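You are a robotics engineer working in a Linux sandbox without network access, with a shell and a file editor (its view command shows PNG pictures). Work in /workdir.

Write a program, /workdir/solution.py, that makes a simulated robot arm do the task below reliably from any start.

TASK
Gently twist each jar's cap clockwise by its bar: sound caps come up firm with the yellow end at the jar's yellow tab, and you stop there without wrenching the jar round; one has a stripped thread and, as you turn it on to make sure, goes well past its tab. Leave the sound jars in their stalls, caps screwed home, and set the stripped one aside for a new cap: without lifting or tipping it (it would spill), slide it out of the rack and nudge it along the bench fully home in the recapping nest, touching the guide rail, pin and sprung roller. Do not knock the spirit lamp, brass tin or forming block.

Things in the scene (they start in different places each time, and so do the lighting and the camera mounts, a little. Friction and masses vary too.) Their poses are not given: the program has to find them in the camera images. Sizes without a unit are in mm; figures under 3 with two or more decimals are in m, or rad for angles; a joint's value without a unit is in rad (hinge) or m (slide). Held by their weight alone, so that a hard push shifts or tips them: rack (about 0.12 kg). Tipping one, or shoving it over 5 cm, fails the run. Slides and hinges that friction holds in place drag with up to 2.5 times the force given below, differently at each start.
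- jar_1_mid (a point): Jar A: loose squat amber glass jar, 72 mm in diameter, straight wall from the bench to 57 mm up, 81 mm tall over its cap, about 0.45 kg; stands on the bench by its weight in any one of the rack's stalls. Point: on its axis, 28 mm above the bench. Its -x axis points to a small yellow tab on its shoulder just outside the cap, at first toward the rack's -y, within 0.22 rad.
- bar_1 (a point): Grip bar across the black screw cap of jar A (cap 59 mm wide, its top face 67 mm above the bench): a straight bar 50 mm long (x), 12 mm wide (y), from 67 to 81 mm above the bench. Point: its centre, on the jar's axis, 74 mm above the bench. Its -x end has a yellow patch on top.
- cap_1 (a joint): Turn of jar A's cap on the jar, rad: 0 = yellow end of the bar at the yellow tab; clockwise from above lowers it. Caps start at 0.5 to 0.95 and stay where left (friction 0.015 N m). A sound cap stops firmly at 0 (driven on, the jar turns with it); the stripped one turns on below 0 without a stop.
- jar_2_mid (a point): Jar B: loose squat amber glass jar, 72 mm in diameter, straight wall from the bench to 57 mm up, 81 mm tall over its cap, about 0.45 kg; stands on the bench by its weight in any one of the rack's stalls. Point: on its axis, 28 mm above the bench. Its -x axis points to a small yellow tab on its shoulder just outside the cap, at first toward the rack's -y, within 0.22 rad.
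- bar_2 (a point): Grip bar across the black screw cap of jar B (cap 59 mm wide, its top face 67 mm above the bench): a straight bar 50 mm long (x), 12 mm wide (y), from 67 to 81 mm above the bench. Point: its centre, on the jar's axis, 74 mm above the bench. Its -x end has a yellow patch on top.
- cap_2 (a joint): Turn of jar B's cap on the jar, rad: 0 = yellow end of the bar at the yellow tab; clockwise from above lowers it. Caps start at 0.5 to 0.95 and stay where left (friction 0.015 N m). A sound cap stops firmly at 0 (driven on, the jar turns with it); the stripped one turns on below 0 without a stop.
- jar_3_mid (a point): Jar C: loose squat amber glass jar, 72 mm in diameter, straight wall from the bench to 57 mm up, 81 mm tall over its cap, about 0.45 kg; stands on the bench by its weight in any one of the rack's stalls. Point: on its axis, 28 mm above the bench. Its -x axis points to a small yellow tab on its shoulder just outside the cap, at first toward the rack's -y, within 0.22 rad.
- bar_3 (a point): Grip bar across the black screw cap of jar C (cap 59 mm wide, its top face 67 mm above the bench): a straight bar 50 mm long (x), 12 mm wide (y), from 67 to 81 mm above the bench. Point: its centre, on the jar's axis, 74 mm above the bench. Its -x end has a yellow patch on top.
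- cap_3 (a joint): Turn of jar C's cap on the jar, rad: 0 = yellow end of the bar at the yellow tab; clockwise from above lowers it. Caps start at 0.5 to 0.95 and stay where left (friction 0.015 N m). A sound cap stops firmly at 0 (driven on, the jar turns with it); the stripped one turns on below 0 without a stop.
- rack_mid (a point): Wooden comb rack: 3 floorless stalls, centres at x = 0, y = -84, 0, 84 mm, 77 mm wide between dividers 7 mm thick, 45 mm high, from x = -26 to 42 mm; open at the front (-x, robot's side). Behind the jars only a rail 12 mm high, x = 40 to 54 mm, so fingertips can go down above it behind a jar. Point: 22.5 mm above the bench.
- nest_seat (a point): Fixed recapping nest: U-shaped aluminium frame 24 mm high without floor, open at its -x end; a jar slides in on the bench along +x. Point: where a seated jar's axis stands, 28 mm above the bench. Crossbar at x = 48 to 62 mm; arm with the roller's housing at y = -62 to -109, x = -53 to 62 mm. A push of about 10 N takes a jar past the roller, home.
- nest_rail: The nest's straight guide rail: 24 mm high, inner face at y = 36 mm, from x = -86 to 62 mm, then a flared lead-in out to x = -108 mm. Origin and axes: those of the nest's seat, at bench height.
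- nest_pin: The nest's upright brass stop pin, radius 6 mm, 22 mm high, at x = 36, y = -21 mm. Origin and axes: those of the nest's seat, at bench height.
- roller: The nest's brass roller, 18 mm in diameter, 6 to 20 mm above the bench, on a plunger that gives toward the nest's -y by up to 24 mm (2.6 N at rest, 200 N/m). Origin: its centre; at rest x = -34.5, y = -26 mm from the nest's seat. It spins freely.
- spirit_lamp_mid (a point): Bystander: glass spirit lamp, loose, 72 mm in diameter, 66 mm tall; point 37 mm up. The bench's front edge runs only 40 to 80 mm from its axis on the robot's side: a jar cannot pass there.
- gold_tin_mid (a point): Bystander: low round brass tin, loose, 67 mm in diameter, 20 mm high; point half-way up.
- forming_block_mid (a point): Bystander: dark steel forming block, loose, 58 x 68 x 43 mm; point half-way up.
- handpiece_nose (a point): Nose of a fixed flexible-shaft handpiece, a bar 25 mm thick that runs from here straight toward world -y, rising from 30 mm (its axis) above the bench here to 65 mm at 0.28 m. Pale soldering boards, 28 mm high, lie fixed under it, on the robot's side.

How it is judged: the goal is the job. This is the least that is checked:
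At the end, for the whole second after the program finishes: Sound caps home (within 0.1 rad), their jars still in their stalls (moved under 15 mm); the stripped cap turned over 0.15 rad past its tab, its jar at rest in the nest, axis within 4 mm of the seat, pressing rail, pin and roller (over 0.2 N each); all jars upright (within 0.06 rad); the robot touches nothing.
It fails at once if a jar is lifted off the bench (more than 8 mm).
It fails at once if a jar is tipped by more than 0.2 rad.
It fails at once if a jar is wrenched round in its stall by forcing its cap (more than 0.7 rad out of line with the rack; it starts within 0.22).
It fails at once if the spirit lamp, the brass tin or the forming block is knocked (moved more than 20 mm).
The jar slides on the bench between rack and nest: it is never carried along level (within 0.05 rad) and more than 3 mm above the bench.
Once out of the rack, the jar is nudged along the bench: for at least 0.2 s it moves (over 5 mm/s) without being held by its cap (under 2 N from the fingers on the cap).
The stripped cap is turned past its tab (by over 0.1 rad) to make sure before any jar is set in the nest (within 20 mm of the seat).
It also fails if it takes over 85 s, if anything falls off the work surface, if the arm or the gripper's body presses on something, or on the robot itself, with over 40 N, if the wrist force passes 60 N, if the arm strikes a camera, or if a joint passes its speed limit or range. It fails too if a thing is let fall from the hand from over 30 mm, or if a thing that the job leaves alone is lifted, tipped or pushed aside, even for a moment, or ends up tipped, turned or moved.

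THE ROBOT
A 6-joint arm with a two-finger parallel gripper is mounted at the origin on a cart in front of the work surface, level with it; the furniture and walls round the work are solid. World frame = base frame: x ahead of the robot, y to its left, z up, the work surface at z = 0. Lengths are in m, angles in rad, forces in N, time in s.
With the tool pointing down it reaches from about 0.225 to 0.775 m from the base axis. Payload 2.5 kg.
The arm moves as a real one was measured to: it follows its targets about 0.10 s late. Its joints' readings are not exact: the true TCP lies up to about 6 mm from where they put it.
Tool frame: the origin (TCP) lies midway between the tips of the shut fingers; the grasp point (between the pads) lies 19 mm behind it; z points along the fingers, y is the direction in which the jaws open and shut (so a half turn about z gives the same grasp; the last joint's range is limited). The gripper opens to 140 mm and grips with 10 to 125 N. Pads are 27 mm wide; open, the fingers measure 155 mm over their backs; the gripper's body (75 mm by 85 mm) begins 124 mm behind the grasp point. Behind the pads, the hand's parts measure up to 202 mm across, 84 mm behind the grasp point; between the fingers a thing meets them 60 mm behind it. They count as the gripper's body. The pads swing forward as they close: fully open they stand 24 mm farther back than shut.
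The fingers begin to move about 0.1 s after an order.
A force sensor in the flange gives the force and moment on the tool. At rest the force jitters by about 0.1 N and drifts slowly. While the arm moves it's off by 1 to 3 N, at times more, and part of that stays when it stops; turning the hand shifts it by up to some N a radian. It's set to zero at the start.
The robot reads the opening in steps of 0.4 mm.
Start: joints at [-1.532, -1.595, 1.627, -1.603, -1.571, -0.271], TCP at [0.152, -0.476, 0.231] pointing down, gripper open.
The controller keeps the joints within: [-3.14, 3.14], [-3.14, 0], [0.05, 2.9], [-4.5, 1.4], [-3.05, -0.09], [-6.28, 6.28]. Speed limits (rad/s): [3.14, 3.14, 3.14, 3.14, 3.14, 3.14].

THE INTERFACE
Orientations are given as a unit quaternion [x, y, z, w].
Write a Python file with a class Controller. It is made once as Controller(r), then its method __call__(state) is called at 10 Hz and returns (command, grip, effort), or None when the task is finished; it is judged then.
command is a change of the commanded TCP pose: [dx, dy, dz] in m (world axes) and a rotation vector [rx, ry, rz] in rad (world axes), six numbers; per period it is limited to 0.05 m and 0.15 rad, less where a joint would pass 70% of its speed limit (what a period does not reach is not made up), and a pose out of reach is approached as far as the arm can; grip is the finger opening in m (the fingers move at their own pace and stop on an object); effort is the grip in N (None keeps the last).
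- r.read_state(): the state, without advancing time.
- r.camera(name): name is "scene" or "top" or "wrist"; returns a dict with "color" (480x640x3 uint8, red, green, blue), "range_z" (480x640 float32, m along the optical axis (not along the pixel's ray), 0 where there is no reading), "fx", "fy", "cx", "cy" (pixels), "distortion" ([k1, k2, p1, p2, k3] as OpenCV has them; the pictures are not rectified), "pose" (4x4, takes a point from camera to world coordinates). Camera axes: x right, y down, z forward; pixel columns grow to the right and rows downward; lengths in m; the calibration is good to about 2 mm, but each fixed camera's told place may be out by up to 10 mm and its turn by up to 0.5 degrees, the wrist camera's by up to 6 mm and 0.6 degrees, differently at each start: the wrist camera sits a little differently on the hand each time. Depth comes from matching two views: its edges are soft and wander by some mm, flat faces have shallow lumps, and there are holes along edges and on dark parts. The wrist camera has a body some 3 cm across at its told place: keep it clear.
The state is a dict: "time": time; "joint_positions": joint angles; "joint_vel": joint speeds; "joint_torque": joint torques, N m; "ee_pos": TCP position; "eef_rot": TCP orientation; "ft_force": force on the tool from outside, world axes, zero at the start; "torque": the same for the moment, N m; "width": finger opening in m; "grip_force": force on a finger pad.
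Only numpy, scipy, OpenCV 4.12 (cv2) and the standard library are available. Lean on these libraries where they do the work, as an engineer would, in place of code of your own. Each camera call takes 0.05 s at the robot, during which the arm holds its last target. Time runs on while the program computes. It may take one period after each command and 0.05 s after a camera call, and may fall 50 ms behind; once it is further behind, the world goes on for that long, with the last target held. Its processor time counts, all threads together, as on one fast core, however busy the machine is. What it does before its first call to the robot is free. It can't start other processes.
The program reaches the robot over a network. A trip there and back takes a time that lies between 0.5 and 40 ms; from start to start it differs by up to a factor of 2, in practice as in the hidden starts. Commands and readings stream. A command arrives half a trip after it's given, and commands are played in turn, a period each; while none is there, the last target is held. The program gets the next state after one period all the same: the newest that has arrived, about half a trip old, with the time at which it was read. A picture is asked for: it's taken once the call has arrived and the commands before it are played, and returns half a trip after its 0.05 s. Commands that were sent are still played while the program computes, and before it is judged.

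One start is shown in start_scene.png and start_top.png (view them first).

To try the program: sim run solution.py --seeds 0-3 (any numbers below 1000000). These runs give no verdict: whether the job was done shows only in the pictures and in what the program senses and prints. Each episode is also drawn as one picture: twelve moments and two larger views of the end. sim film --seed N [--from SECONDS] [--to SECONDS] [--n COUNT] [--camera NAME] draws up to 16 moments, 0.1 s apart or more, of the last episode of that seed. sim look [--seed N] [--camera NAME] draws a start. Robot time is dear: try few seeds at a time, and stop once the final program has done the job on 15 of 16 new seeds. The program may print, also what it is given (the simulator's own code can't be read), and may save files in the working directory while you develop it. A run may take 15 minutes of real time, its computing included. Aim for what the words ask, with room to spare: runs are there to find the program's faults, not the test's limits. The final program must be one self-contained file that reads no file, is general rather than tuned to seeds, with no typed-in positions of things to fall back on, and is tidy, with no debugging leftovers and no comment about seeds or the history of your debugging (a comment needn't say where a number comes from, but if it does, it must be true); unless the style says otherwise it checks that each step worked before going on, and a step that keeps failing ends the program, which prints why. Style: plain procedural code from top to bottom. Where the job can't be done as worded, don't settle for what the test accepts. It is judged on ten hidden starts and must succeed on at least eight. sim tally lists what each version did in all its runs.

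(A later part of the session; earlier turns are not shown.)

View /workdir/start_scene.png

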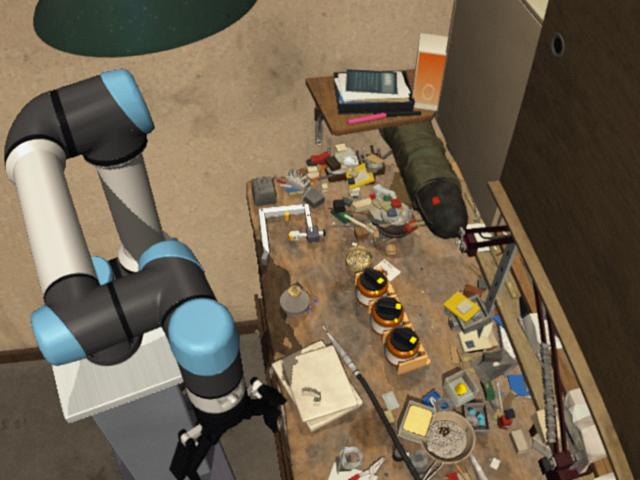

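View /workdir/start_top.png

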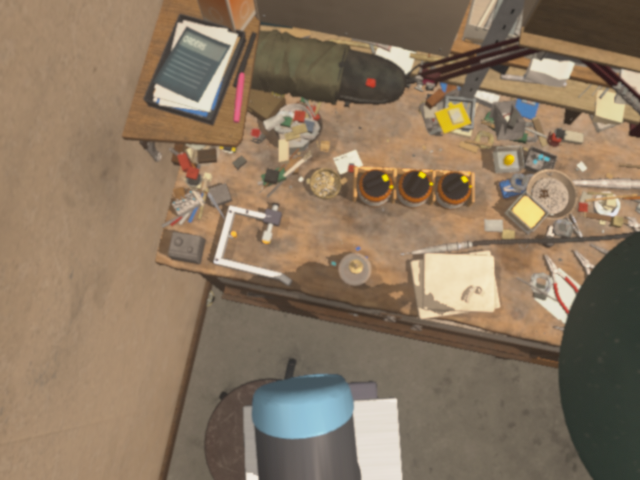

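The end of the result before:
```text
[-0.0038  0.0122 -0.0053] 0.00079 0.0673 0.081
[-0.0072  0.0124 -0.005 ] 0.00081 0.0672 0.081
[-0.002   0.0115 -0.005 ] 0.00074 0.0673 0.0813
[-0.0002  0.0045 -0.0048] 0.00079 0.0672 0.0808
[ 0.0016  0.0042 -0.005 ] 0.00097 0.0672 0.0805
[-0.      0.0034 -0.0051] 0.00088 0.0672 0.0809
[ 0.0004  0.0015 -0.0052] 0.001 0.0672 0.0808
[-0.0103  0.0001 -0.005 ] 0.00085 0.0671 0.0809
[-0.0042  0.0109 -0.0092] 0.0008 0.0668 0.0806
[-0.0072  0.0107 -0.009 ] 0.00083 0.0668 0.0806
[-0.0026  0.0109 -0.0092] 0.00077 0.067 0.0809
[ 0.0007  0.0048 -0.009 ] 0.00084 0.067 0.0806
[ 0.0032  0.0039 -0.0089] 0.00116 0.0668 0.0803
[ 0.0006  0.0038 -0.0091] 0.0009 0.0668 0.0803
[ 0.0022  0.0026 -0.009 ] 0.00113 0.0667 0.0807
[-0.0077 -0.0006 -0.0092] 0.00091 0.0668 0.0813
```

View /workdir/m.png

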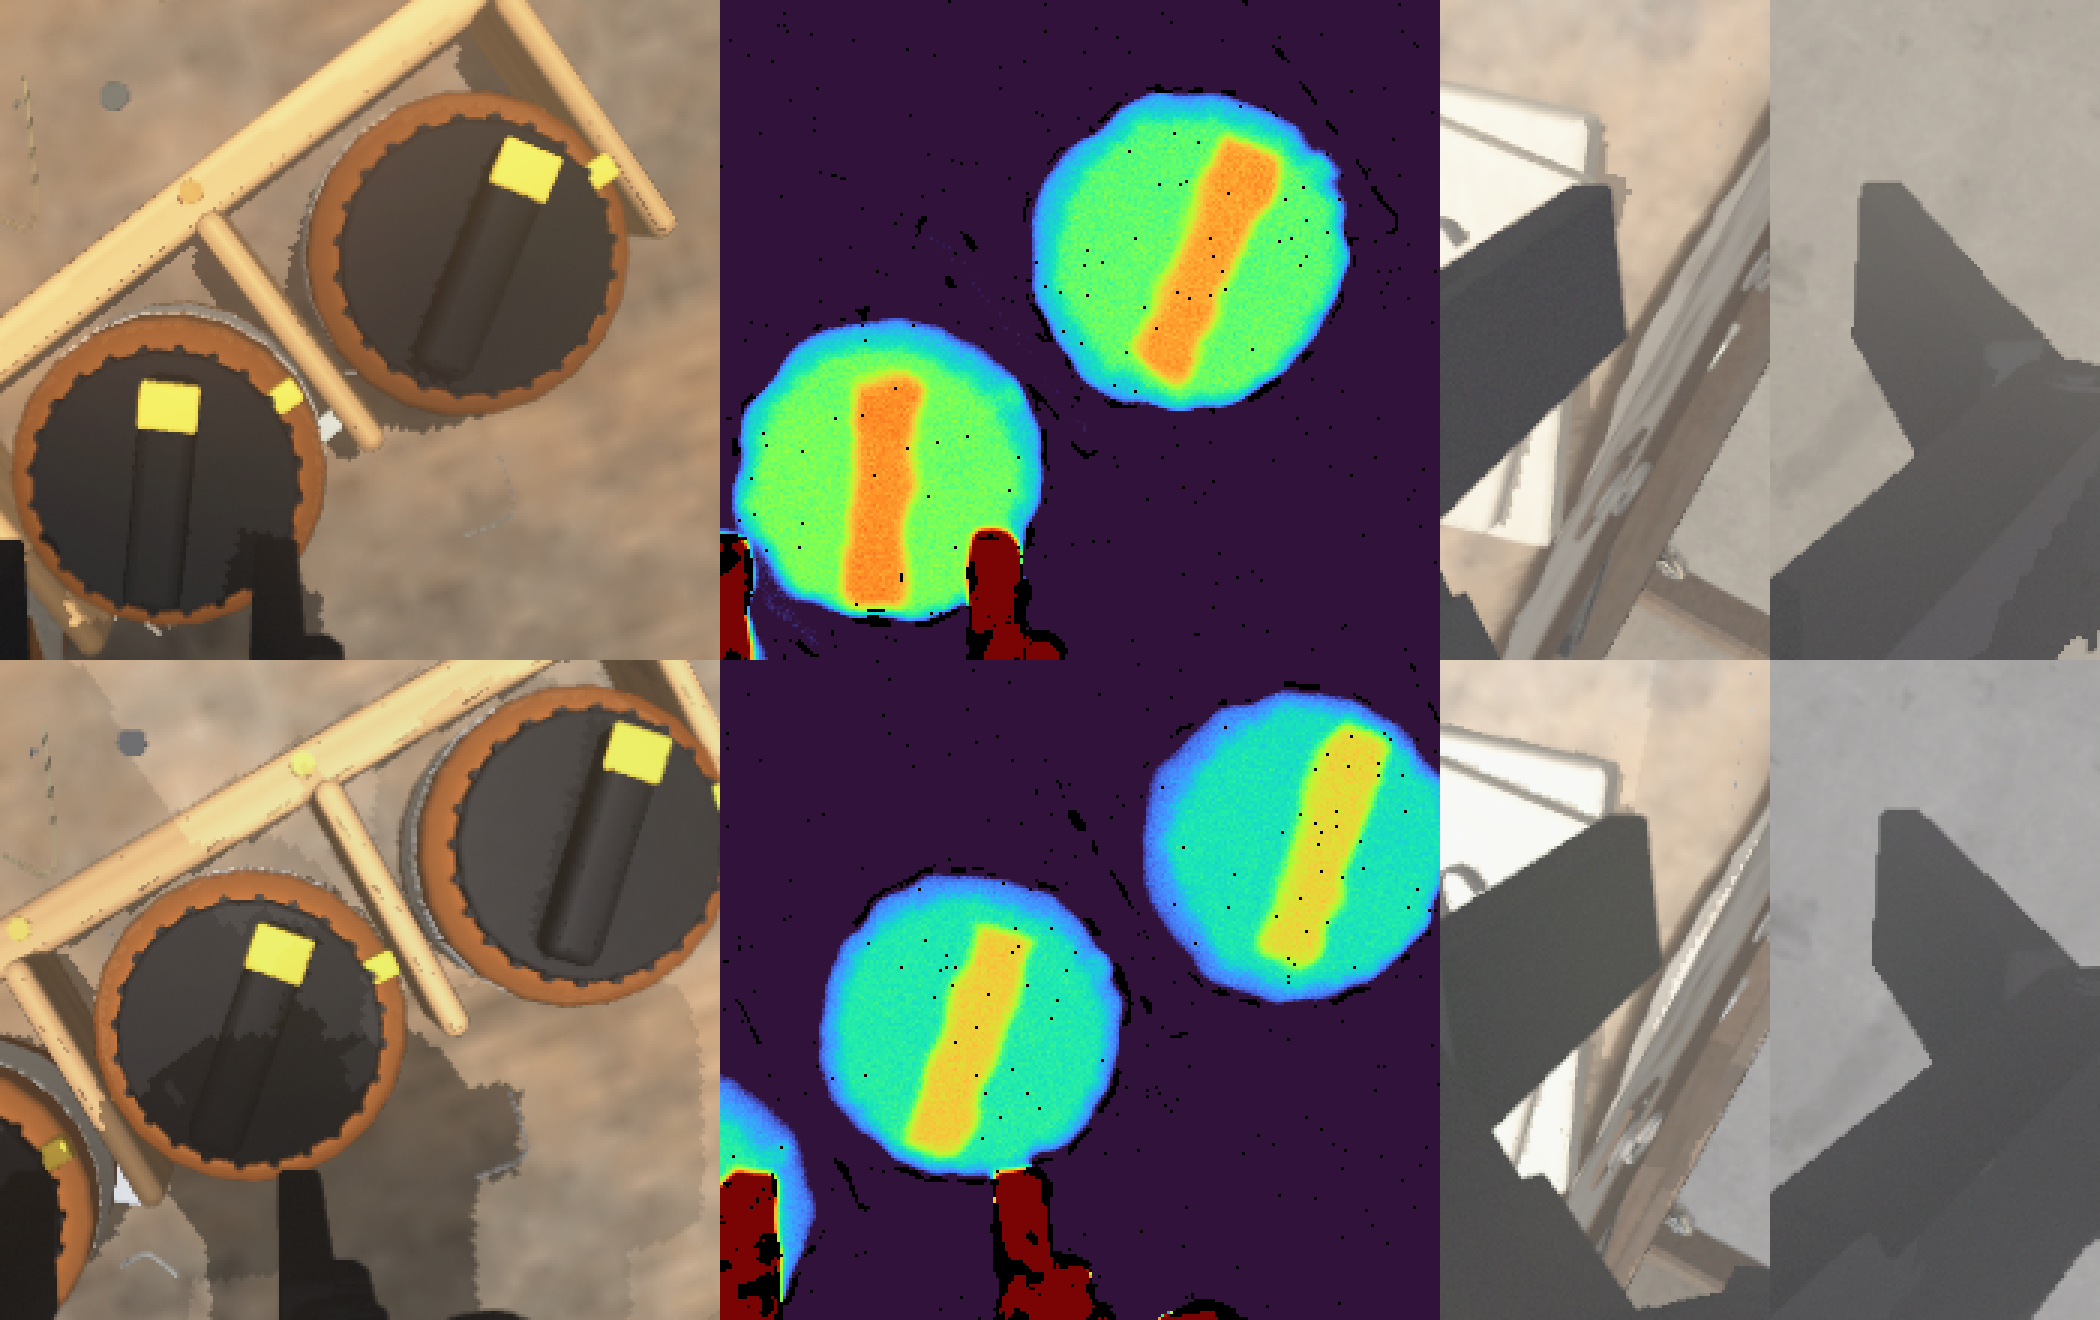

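```bash
cd /workdir; cat > per.py <<'E'
"""Twist three jar caps home, then nudge the jar with the stripped cap into the recapping nest."""
from types import SimpleNamespace

import cv2
import numpy as np
from scipy import ndimage, sparse
from scipy.interpolate import CubicSpline
from scipy.optimize import least_squares
from scipy.sparse.csgraph import dijkstra
from scipy.spatial.transform import Rotation

cv2.setNumThreads(1)

# Sizes of the things (m).
JAR_R = 0.036
CAP_R = 0.0295
TAB_Z = 0.060
CAP_Z = 0.067
BAR_Z = 0.081
STALL_PITCH = 0.084
NEST_BARS = [(-0.086, 0.062, 0.036, 0.048),    # x0, x1, y0, y1: guide rail,
             (0.048, 0.062, -0.074, 0.048),    # crossbar
             (-0.030, 0.062, -0.076, -0.062)]  # and arm

# Sizes of the hand (m).
PAD_HALF = 0.0135
OPEN = 0.140
OPEN_SETBACK = 0.024

# The maps cover the arm's reach.
MAP_ORIGIN = np.array([0.2, -0.7])
MAP_SIZE = np.array([0.6, 1.4])
CELL = 0.002


class Failed(Exception):
    """A step did not work and the job cannot go on."""


def unit(angle):
    return np.stack([np.cos(angle), np.sin(angle)], axis=-1)


def heading(vector):
    return np.arctan2(vector[..., 1], vector[..., 0])


def wrap(angle):
    return (angle + np.pi) % (2 * np.pi) - np.pi


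def turn(points, angle):
    c, s = np.cos(angle), np.sin(angle)
    return np.asarray(points) @ np.array([[c, s], [-s, c]])


# ---------------------------------------------------------------- cameras

def pixel_rays(picture, pixels):
    """Rays (x, y, 1) in the camera's frame through the given pixels."""
    matrix = np.array([[picture["fx"], 0, picture["cx"]], [0, picture["fy"], picture["cy"]], [0, 0, 1]])
    flat = cv2.undistortPoints(np.float64(pixels).reshape(-1, 1, 2), matrix, np.float64(picture["distortion"]))
    return np.c_[flat[:, 0], np.ones(len(flat))]


def make_view(picture, pose, pivot, stride):
    """A picture with its point cloud, turned about the pivot and shifted until the bench is the plane z = 0."""
    rows, cols = np.mgrid[0:480:stride, 0:640:stride].reshape(2, -1)
    depth = picture["range_z"][rows, cols]
    local = (pixel_rays(picture, np.c_[cols, rows]) * depth[:, None])[depth > 0]
    points = local @ pose[:3, :3].T + pose[:3, 3]
    near = points[(np.abs(points[:, 2]) < 0.035) & (points[:, 0] > MAP_ORIGIN[0])][::5]
    if len(near) < 300:
        raise Failed("the bench is not in view")
    counts, edges = np.histogram(near[:, 2], 35)
    plane = np.array([0, 0, edges[counts.argmax()] + 0.001])
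    design = np.c_[near[:, :2] - pivot[:2], np.ones(len(near))]
    for band in (0.007, 0.005, 0.003, 0.002, 0.0015):
        on_bench = np.abs(design @ plane - near[:, 2]) < band
        plane = np.linalg.lstsq(design[on_bench], near[on_bench, 2], rcond=None)[0]
    level = Rotation.from_rotvec([-plane[1], plane[0], 0]).as_matrix()
    rotation = level @ pose[:3, :3]
    origin = level @ (pose[:3, 3] - pivot) + pivot - [0, 0, plane[2]]
    return SimpleNamespace(picture=picture, rotation=rotation, origin=origin, bench_z=plane[2],
                           points=local @ rotation.T + origin)


def colours_at(view, xy, z):
    """The colours seen at a 2-D array of places, all at height z."""
    local = (np.dstack([xy, np.full(xy.shape[:2], z)]) - view.origin) @ view.rotation
    flat = local[..., :2] / local[..., 2:]
    x, y, r2 = flat[..., 0], flat[..., 1], (flat ** 2).sum(-1)
    picture = view.picture
    k1, k2, p1, p2, k3 = picture["distortion"]
    gain = 1 + r2 * (k1 + r2 * (k2 + r2 * k3))
    u = (x * gain + 2 * p1 * x * y + p2 * (r2 + 2 * x * x)) * picture["fx"] + picture["cx"]
    v = (y * gain + 2 * p2 * x * y + p1 * (r2 + 2 * y * y)) * picture["fy"] + picture["cy"]
    return np.float32(cv2.remap(picture["color"], np.float32(u), np.float32(v), cv2.INTER_LINEAR))


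def fingertip_corner(grey, guess, side):
    """Pixel of the inner front corner of an open finger; side is -1 for the picture's left finger."""
    u0, v0 = np.int32(guess) - [45, 30]
    window = grey[v0:v0 + 100, u0:u0 + 90]
    finger_level = np.percentile(window, 15)
    dark = ndimage.binary_opening(window < 1.4 * finger_level + 18, np.ones((3, 3)))
    labels, _ = ndimage.label(dark)
    finger = labels == np.bincount(labels[dark]).argmax()
    top = np.argmax(finger.sum(1) >= 6)
    rows = np.arange(top + 5, min(top + 42, 100))
    edge = finger[rows].argmax(1) - 0.5 if side > 0 else 89.5 - finger[rows, ::-1].argmax(1)
    line = np.polyfit(rows, edge, 1)
    if top == 0 or np.std(np.polyval(line, rows) - edge) > 1:
        raise Failed("the fingertips cannot be made out in the wrist camera")
    return u0 + np.polyval(line, top - 0.5), v0 + top - 0.5


def calibrate_mount(pictures, told, width):
    """The wrist camera's pose on the hand, corrected so that the open fingertips are where it sees them."""
    grey = np.max([p["color"].max(2) for p in pictures], axis=0)
    picture = pictures[0]
    corners = np.array([[PAD_HALF, side * width / 2, -OPEN_SETBACK] for side in (-1, 1)])
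    local = (corners - told[:3, 3]) @ told[:3, :3]
    guesses = local[:, :2] / local[:, 2:] * [picture["fx"], picture["fy"]] + [picture["cx"], picture["cy"]]
    pixels = [fingertip_corner(grey, guess, side) for guess, side in zip(guesses, (-1, 1))]
    rays = pixel_rays(picture, pixels) @ told[:3, :3].T
    rays /= rays[:, 2:]
    span = rays[1] - rays[0]
    twist = Rotation.from_euler("z", np.pi / 2 - heading(span)).as_matrix()
    mount = np.eye(4)
    mount[:3, :3] = twist @ told[:3, :3]
    mount[:3, 3] = corners.mean(0) - twist @ rays.mean(0) * width / np.linalg.norm(span)
    if np.linalg.norm(mount[:3, 3] - told[:3, 3]) > 0.015:
        raise Failed("the wrist camera's calibration is implausible")
    return mount


# ---------------------------------------------------------------- finding things

def cell_centres():
    shape = np.rint(MAP_SIZE / CELL).astype(int)
    return MAP_ORIGIN + CELL * np.moveaxis(np.indices(shape), 0, -1)


def height_map(points):
    """Greatest height in each cell of the map; NaN where there is no point."""
    shape = np.rint(MAP_SIZE / CELL).astype(int)
    cells = np.rint((points[:, :2] - MAP_ORIGIN) / CELL).astype(int)
    inside = ((cells >= 0) & (cells < shape)).all(1)
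    heights = np.full(shape, np.nan)
    np.fmax.at(heights, tuple(cells[inside].T), points[inside, 2])
    return heights


def fill_gaps(heights, reach):
    """Give empty cells the height of the nearest filled one, if that is within reach."""
    distance, nearest = ndimage.distance_transform_edt(np.isnan(heights), return_indices=True)
    return np.where(distance * CELL <= reach, heights[tuple(nearest)], np.nan)


def match_shape(evidence, shape, yaws):
    """Best place, yaw and score of a shape, given as a function of x and y, in a map of evidence."""
    image = np.float32(evidence[::2, ::2])
    grid = 2 * CELL * (np.moveaxis(np.indices((71, 71)), 0, -1) - 35)
    best = (None, None, -np.inf)
    for yaw in yaws:
        kernel = np.float32(shape(*np.moveaxis(turn(grid, -yaw), -1, 0)))
        score = cv2.filter2D(image, -1, kernel / kernel[kernel > 0].sum(), borderType=cv2.BORDER_CONSTANT)
        if score.max() > best[2]:
            cell = np.unravel_index(score.argmax(), score.shape)
            best = (MAP_ORIGIN + 2 * CELL * np.array(cell), yaw, score.max())
    return best


def jar_row_shape(x, y):
    distance = np.min([np.hypot(x, y - k * STALL_PITCH) for k in (-1, 0, 1)], axis=0)
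    return (distance < CAP_R) - 0.6 * ((distance > 0.046) & (distance < 0.062))


def nest_distance(x, y):
    """Distance to the nest's bars, in the nest's frame; negative inside them."""
    return np.min([np.maximum(np.maximum(x0 - x, x - x1), np.maximum(y0 - y, y - y1))
                   for x0, x1, y0, y1 in NEST_BARS], axis=0)


def nest_shape(x, y):
    distance = nest_distance(x, y)
    return (distance < 0) - 0.3 * ((distance > 0.006) & (distance < 0.02)) - 0.3 * (np.hypot(x, y) < 0.025)


def find_rack(view):
    """Rough middle and yaw of the row of jars."""
    heights = fill_gaps(height_map(view.points), 0.006)
    middle, yaw, score = match_shape((heights > 0.05) & (heights < 0.1), jar_row_shape, np.arange(-1.5, 1.55, 0.1))
    if score < 0.6:
        raise Failed(f"the row of jars is not to be seen (score {score:.2f})")
    return middle, yaw,score


def find_nest(view):
    """Rough seat and yaw of the nest: a pale, raised frame."""
    heights = fill_gaps(height_map(view.points), 0.006)
    paleness = colours_at(view, cell_centres(), 0.024).min(2)
    bench = np.median(paleness[np.abs(heights) < 0.004])
    evidence = np.clip((paleness / bench - 1.1) / 0.6, 0, 1) * ((heights > 0.004) & (heights < 0.04))
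    seat, yaw, score = match_shape(evidence, nest_shape, np.arange(-np.pi, np.pi, 0.1))
    if score < 0.3:
        raise Failed(f"the nest is not to be seen (score {score:.2f})")
    return seat, yaw,score


def locate_jar(view, guess):
    """The jar's axis: roughly from the cap's height, then from where the black cap meets the amber shoulder."""
    top = view.points[(view.points[:, 2] > CAP_Z - 0.005) & (view.points[:, 2] < BAR_Z + 0.004), :2]
    centre = np.array(guess)
    for _ in range(5):
        cap = top[np.linalg.norm(top - centre, axis=1) < 0.04]
        if len(cap) < 100:
            raise Failed("a jar is not where it should be")
        centre = cap.mean(0)
    spokes = unit(np.linspace(0, 2 * np.pi, 180, endpoint=False))
    radii = np.arange(0.015, 0.045, 0.0002)
    for _ in range(2):
        red, green, blue = np.moveaxis(colours_at(view, centre + spokes[:, None] * radii[:, None], CAP_Z), -1, 0)
        amber = (red > 1.35 * green + 3) & (red > 1.9 * blue + 3)
        found = amber.any(1) & (amber.argmax(1) > 0)
        rim = (centre + spokes * radii[amber.argmax(1), None])[found]
        if len(rim) < 60:
            raise Failed("a cap's rim cannot be made out")
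        fit = least_squares(lambda p: np.linalg.norm(rim - p[:2], axis=1) - p[2], np.r_[centre, CAP_R],
                            loss="cauchy", f_scale=0.0006, x_scale=0.001)
        centre = fit.x[:2]
    if abs(fit.x[2] - CAP_R) > 0.003:
        raise Failed("a cap's rim has the wrong size")
    global DBG; DBG=(len(rim),fit.x[2],np.median(abs(fit.fun)))
    return centre


def yellow_heading(view, centre, z, inner, outer):
    """Direction from the jar's axis to the yellow mark that lies between two radii at height z."""
    grid = 0.0003 * (np.moveaxis(np.indices((261, 261)), 0, -1) - 130)
    radius = np.linalg.norm(grid, axis=-1)
    red, green, blue = np.moveaxis(colours_at(view, centre + grid, z), -1, 0)
    yellow = (green > 0.84 * red) & (blue < 0.6 * green) & (green > 50) & (radius > inner) & (radius < outer)
    yellow = ndimage.binary_opening(yellow, np.ones((5, 5)))
    if yellow.sum() < 50:
        raise Failed("a yellow mark cannot be made out")
    labels, _ = ndimage.label(yellow)
    m=labels == np.bincount(labels[yellow]).argmax()
    global DBG; DBG=(m.sum(),radius[m].mean().round(4))
    return heading(grid[m].mean(0))
E
cat > t1.py <<'E'
import per,pickle,time
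from per import *
np.set_printoptions(precision=4,suppress=True,linewidth=200)
def T(s):
    M=np.eye(4);M[:3,:3]=Rotation.from_quat(s['eef_rot']).as_matrix();M[:3,3]=s['ee_pos'];return M
for k in (0,1):
    d=pickle.load(open(f'd/s{k}.pkl','rb'))
    t=time.time();tv=make_view(d['top'],d['top']['pose'],np.array([.5,0,0]),1);t1=time.time()
    mid,yaw,sc=find_rack(tv);t2=time.time();print(mid,yaw,sc,find_nest(tv),tv.bench_z,t1-t,t2-t1,time.time()-t2)
    told=np.linalg.inv(T(d['st0']))@d['w0']['pose']
    m=calibrate_mount([d['w0']],told,d['st0']['width']);print(m[:3,3]-told[:3,3],Rotation.from_matrix(m[:3,:3]@told[:3,:3].T).as_rotvec())
    for c,s in d['v'][:5]:
        t=time.time();v=make_view(c,T(s)@m,s['ee_pos'],2);print('view',v.bench_z.round(4),round(time.time()-t,3))
        for j in (-1,0,1):
            try:
                t=time.time();ce=locate_jar(v,mid+j*.084*unit(yaw+np.pi/2));print('  ',j,ce,np.array(per.DBG),(T(s)[:3,:3].T@(np.r_[ce,0]-s['ee_pos']))[:2],end=' ')
                print(round(yellow_heading(v,ce,BAR_Z,.01,.028),3),np.array(per.DBG),round(yellow_heading(v,ce,TAB_Z,.029,.037),3),np.array(per.DBG),round(time.time()-t,3))
            except Failed as e: print('  ',j,e)
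E
python3 t1.py
```

```text
[ 0.58  -0.184] 1.3322676295501878e-15 0.9811676 (array([0.46 , 0.124]), np.float64(1.7584073464102108), np.float32(0.7561294)) -0.00568326978734158 0.0956418514251709 0.2125411033630371 0.44153738021850586
[0.003  0.0049 0.002 ] [-0.     -0.      0.0052]
view -0.0073 0.016
   -1 [ 0.591  -0.2788] [175.       0.0294   0.0004] [0.0904 0.0126] -0.974 [1417.        0.0202] -1.565 [396.       0.0336] 0.033
   0 [ 0.5887 -0.1956] [178.       0.0294   0.0003] [ 0.012  -0.0154] -0.686 [1493.        0.0199] -1.545 [400.       0.0323] 0.034
   1 [ 0.5848 -0.1103] [88.      0.03    0.0004] [-0.0689 -0.0427]    1 a yellow mark cannot be made out
view -0.0069 0.018
   -1 [ 0.5906 -0.2789] [174.       0.0294   0.0003] [0.059  0.0673] -0.992 [1378.        0.0201] -1.585 [391.      0.034] 0.033
   0 [ 0.5884 -0.1957] [163.       0.0294   0.0003] [ 0.0102 -0.0001] -0.704 [1453.        0.0196] -1.572 [396.       0.0324] 0.033
   1 a cap's rim cannot be made out
view -0.007 0.017
   -1 [ 0.5907 -0.2788] [174.       0.0294   0.0002] [ 0.0888 -0.0107] -0.967 [1443.        0.0204] -1.557 [386.       0.0337] 0.034
   0 [ 0.5883 -0.1957] [150.       0.0295   0.0003] [ 0.0057 -0.0083] -0.678 [1476.        0.0201] -1.527 [409.       0.0322] 0.035
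   1 [ 0.5839 -0.1104] [77.      0.0301  0.0003] [-0.0796 -0.004 ]    1 a yellow mark cannot be made out
view -0.0069 0.017
   -1 [ 0.5905 -0.2784] [146.       0.0299   0.0003] [-0.0104 -0.0884] -0.976 [1448.        0.0216] -0.962 [1230.       0.033] 0.035
   0 [ 0.5882 -0.1956] [137.       0.0295   0.0003] [-0.0082 -0.0056] -1.731 [63.      0.0272] -1.504 [390.      0.034] 0.034
   1 [ 0.5841 -0.1103] [170.       0.0297   0.0003] [-0.0043  0.0797] -0.853 [1473.        0.0202] -1.473 [433.       0.0323] 0.035
view -0.0072 0.018
   -1 [ 0.5896 -0.2782] [108.       0.0295   0.0005] [-0.0396 -0.0183]    -1 a yellow mark cannot be made out
   0 [ 0.5877 -0.1954] [170.       0.0297   0.0003] [-0.0378  0.0646] -0.67 [1422.        0.0204] -0.405 [460.       0.0306] 0.031
   1 [ 0.5834 -0.11  ] [142.       0.0299   0.0003] [-0.0337  0.1499] -0.818 [1472.        0.0199] -1.458 [335.       0.0318] 0.032
[ 0.588 -0.22 ] -0.09999999999999876 0.9772296 (array([0.472, 0.14 ]), np.float64(1.3584073464102104), np.float32(0.8089241)) -0.007602406992089642 0.07712149620056152 0.20067548751831055 0.3958745002746582
[-0.0008  0.0011 -0.0029] [-0.      0.      0.0079]
view -0.0064 0.018
   -1 [ 0.5879 -0.3025] [175.       0.0293   0.0003] [0.1113 0.0241] -0.888 [1440.        0.0201] -1.797 [436.       0.0336] 0.036
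   0 [ 0.5966 -0.2188] [174.       0.0292   0.0004] [ 0.0365 -0.0144] -0.942 [1488.        0.0198] -1.715 [405.       0.0325] 0.034
   1 [ 0.6024 -0.1351] [126.       0.0296   0.0005] [-0.0394 -0.0501] -0.894 [418.       0.0218] -1.667 [279.       0.0313] 0.03
view -0.0062 0.014
   -1 [ 0.5878 -0.3025] [174.       0.0294   0.0003] [0.07   0.0884] -0.904 [1472.        0.0201] -1.813 [370.       0.0342] 0.024
   0 [ 0.5966 -0.2189] [175.       0.0292   0.0002] [0.03   0.0145] -0.949 [1460.        0.0198] -1.732 [417.      0.033] 0.024
   1 [ 0.6022 -0.1351] [126.       0.0297   0.0003] [-0.0127 -0.0578] -0.93 [885.       0.0188] -1.669 [50.      0.0336] 0.025
view -0.0063 0.013
   -1 [ 0.5876 -0.3024] [174.       0.0294   0.0004] [ 0.1124 -0.0075] -0.888 [1450.        0.0201] -1.789 [426.       0.0337] 0.025
   0 [ 0.5963 -0.2189] [174.       0.0292   0.0003] [ 0.0289 -0.0163] -0.93 [1473.        0.0198] -1.707 [413.       0.0325] 0.024
   1 [ 0.6024 -0.1352] [76.      0.0298  0.0004] [-0.0548 -0.0224] -1.345 [134.       0.0154] -1.662 [324.       0.0316] 0.025
view -0.0062 0.013
   -1 [ 0.5874 -0.3015] [136.       0.0297   0.0003] [-0.0072 -0.1115] -0.898 [1494.        0.0214] -0.951 [1233.        0.0331] 0.024
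   0 [ 0.5976 -0.217 ] [105.       0.0309   0.0006] [-0.0176 -0.027 ] -1.027 [1486.        0.0209] -0.893 [889.       0.0319] 0.026
   1 [ 0.6022 -0.1346] [137.       0.0296   0.0004] [-0.0223  0.0554] -1.133 [818.       0.0183] -1.628 [399.       0.0325] 0.023
view -0.0063 0.013
   -1 [ 0.5871 -0.3014] [76.      0.0299  0.0003] [-0.037  -0.0414] -0.935 [1091.        0.0199] -0.827 [568.       0.0314] 0.024
   0 [ 0.5953 -0.2184] [120.       0.0294   0.0004] [-0.0453  0.0416]    0 a yellow mark cannot be made out
   1 [ 0.6013 -0.1346] [152.       0.0298   0.0004] [-0.0515  0.1253] -1.034 [1573.        0.0197] -1.617 [368.       0.0319] 0.024
```

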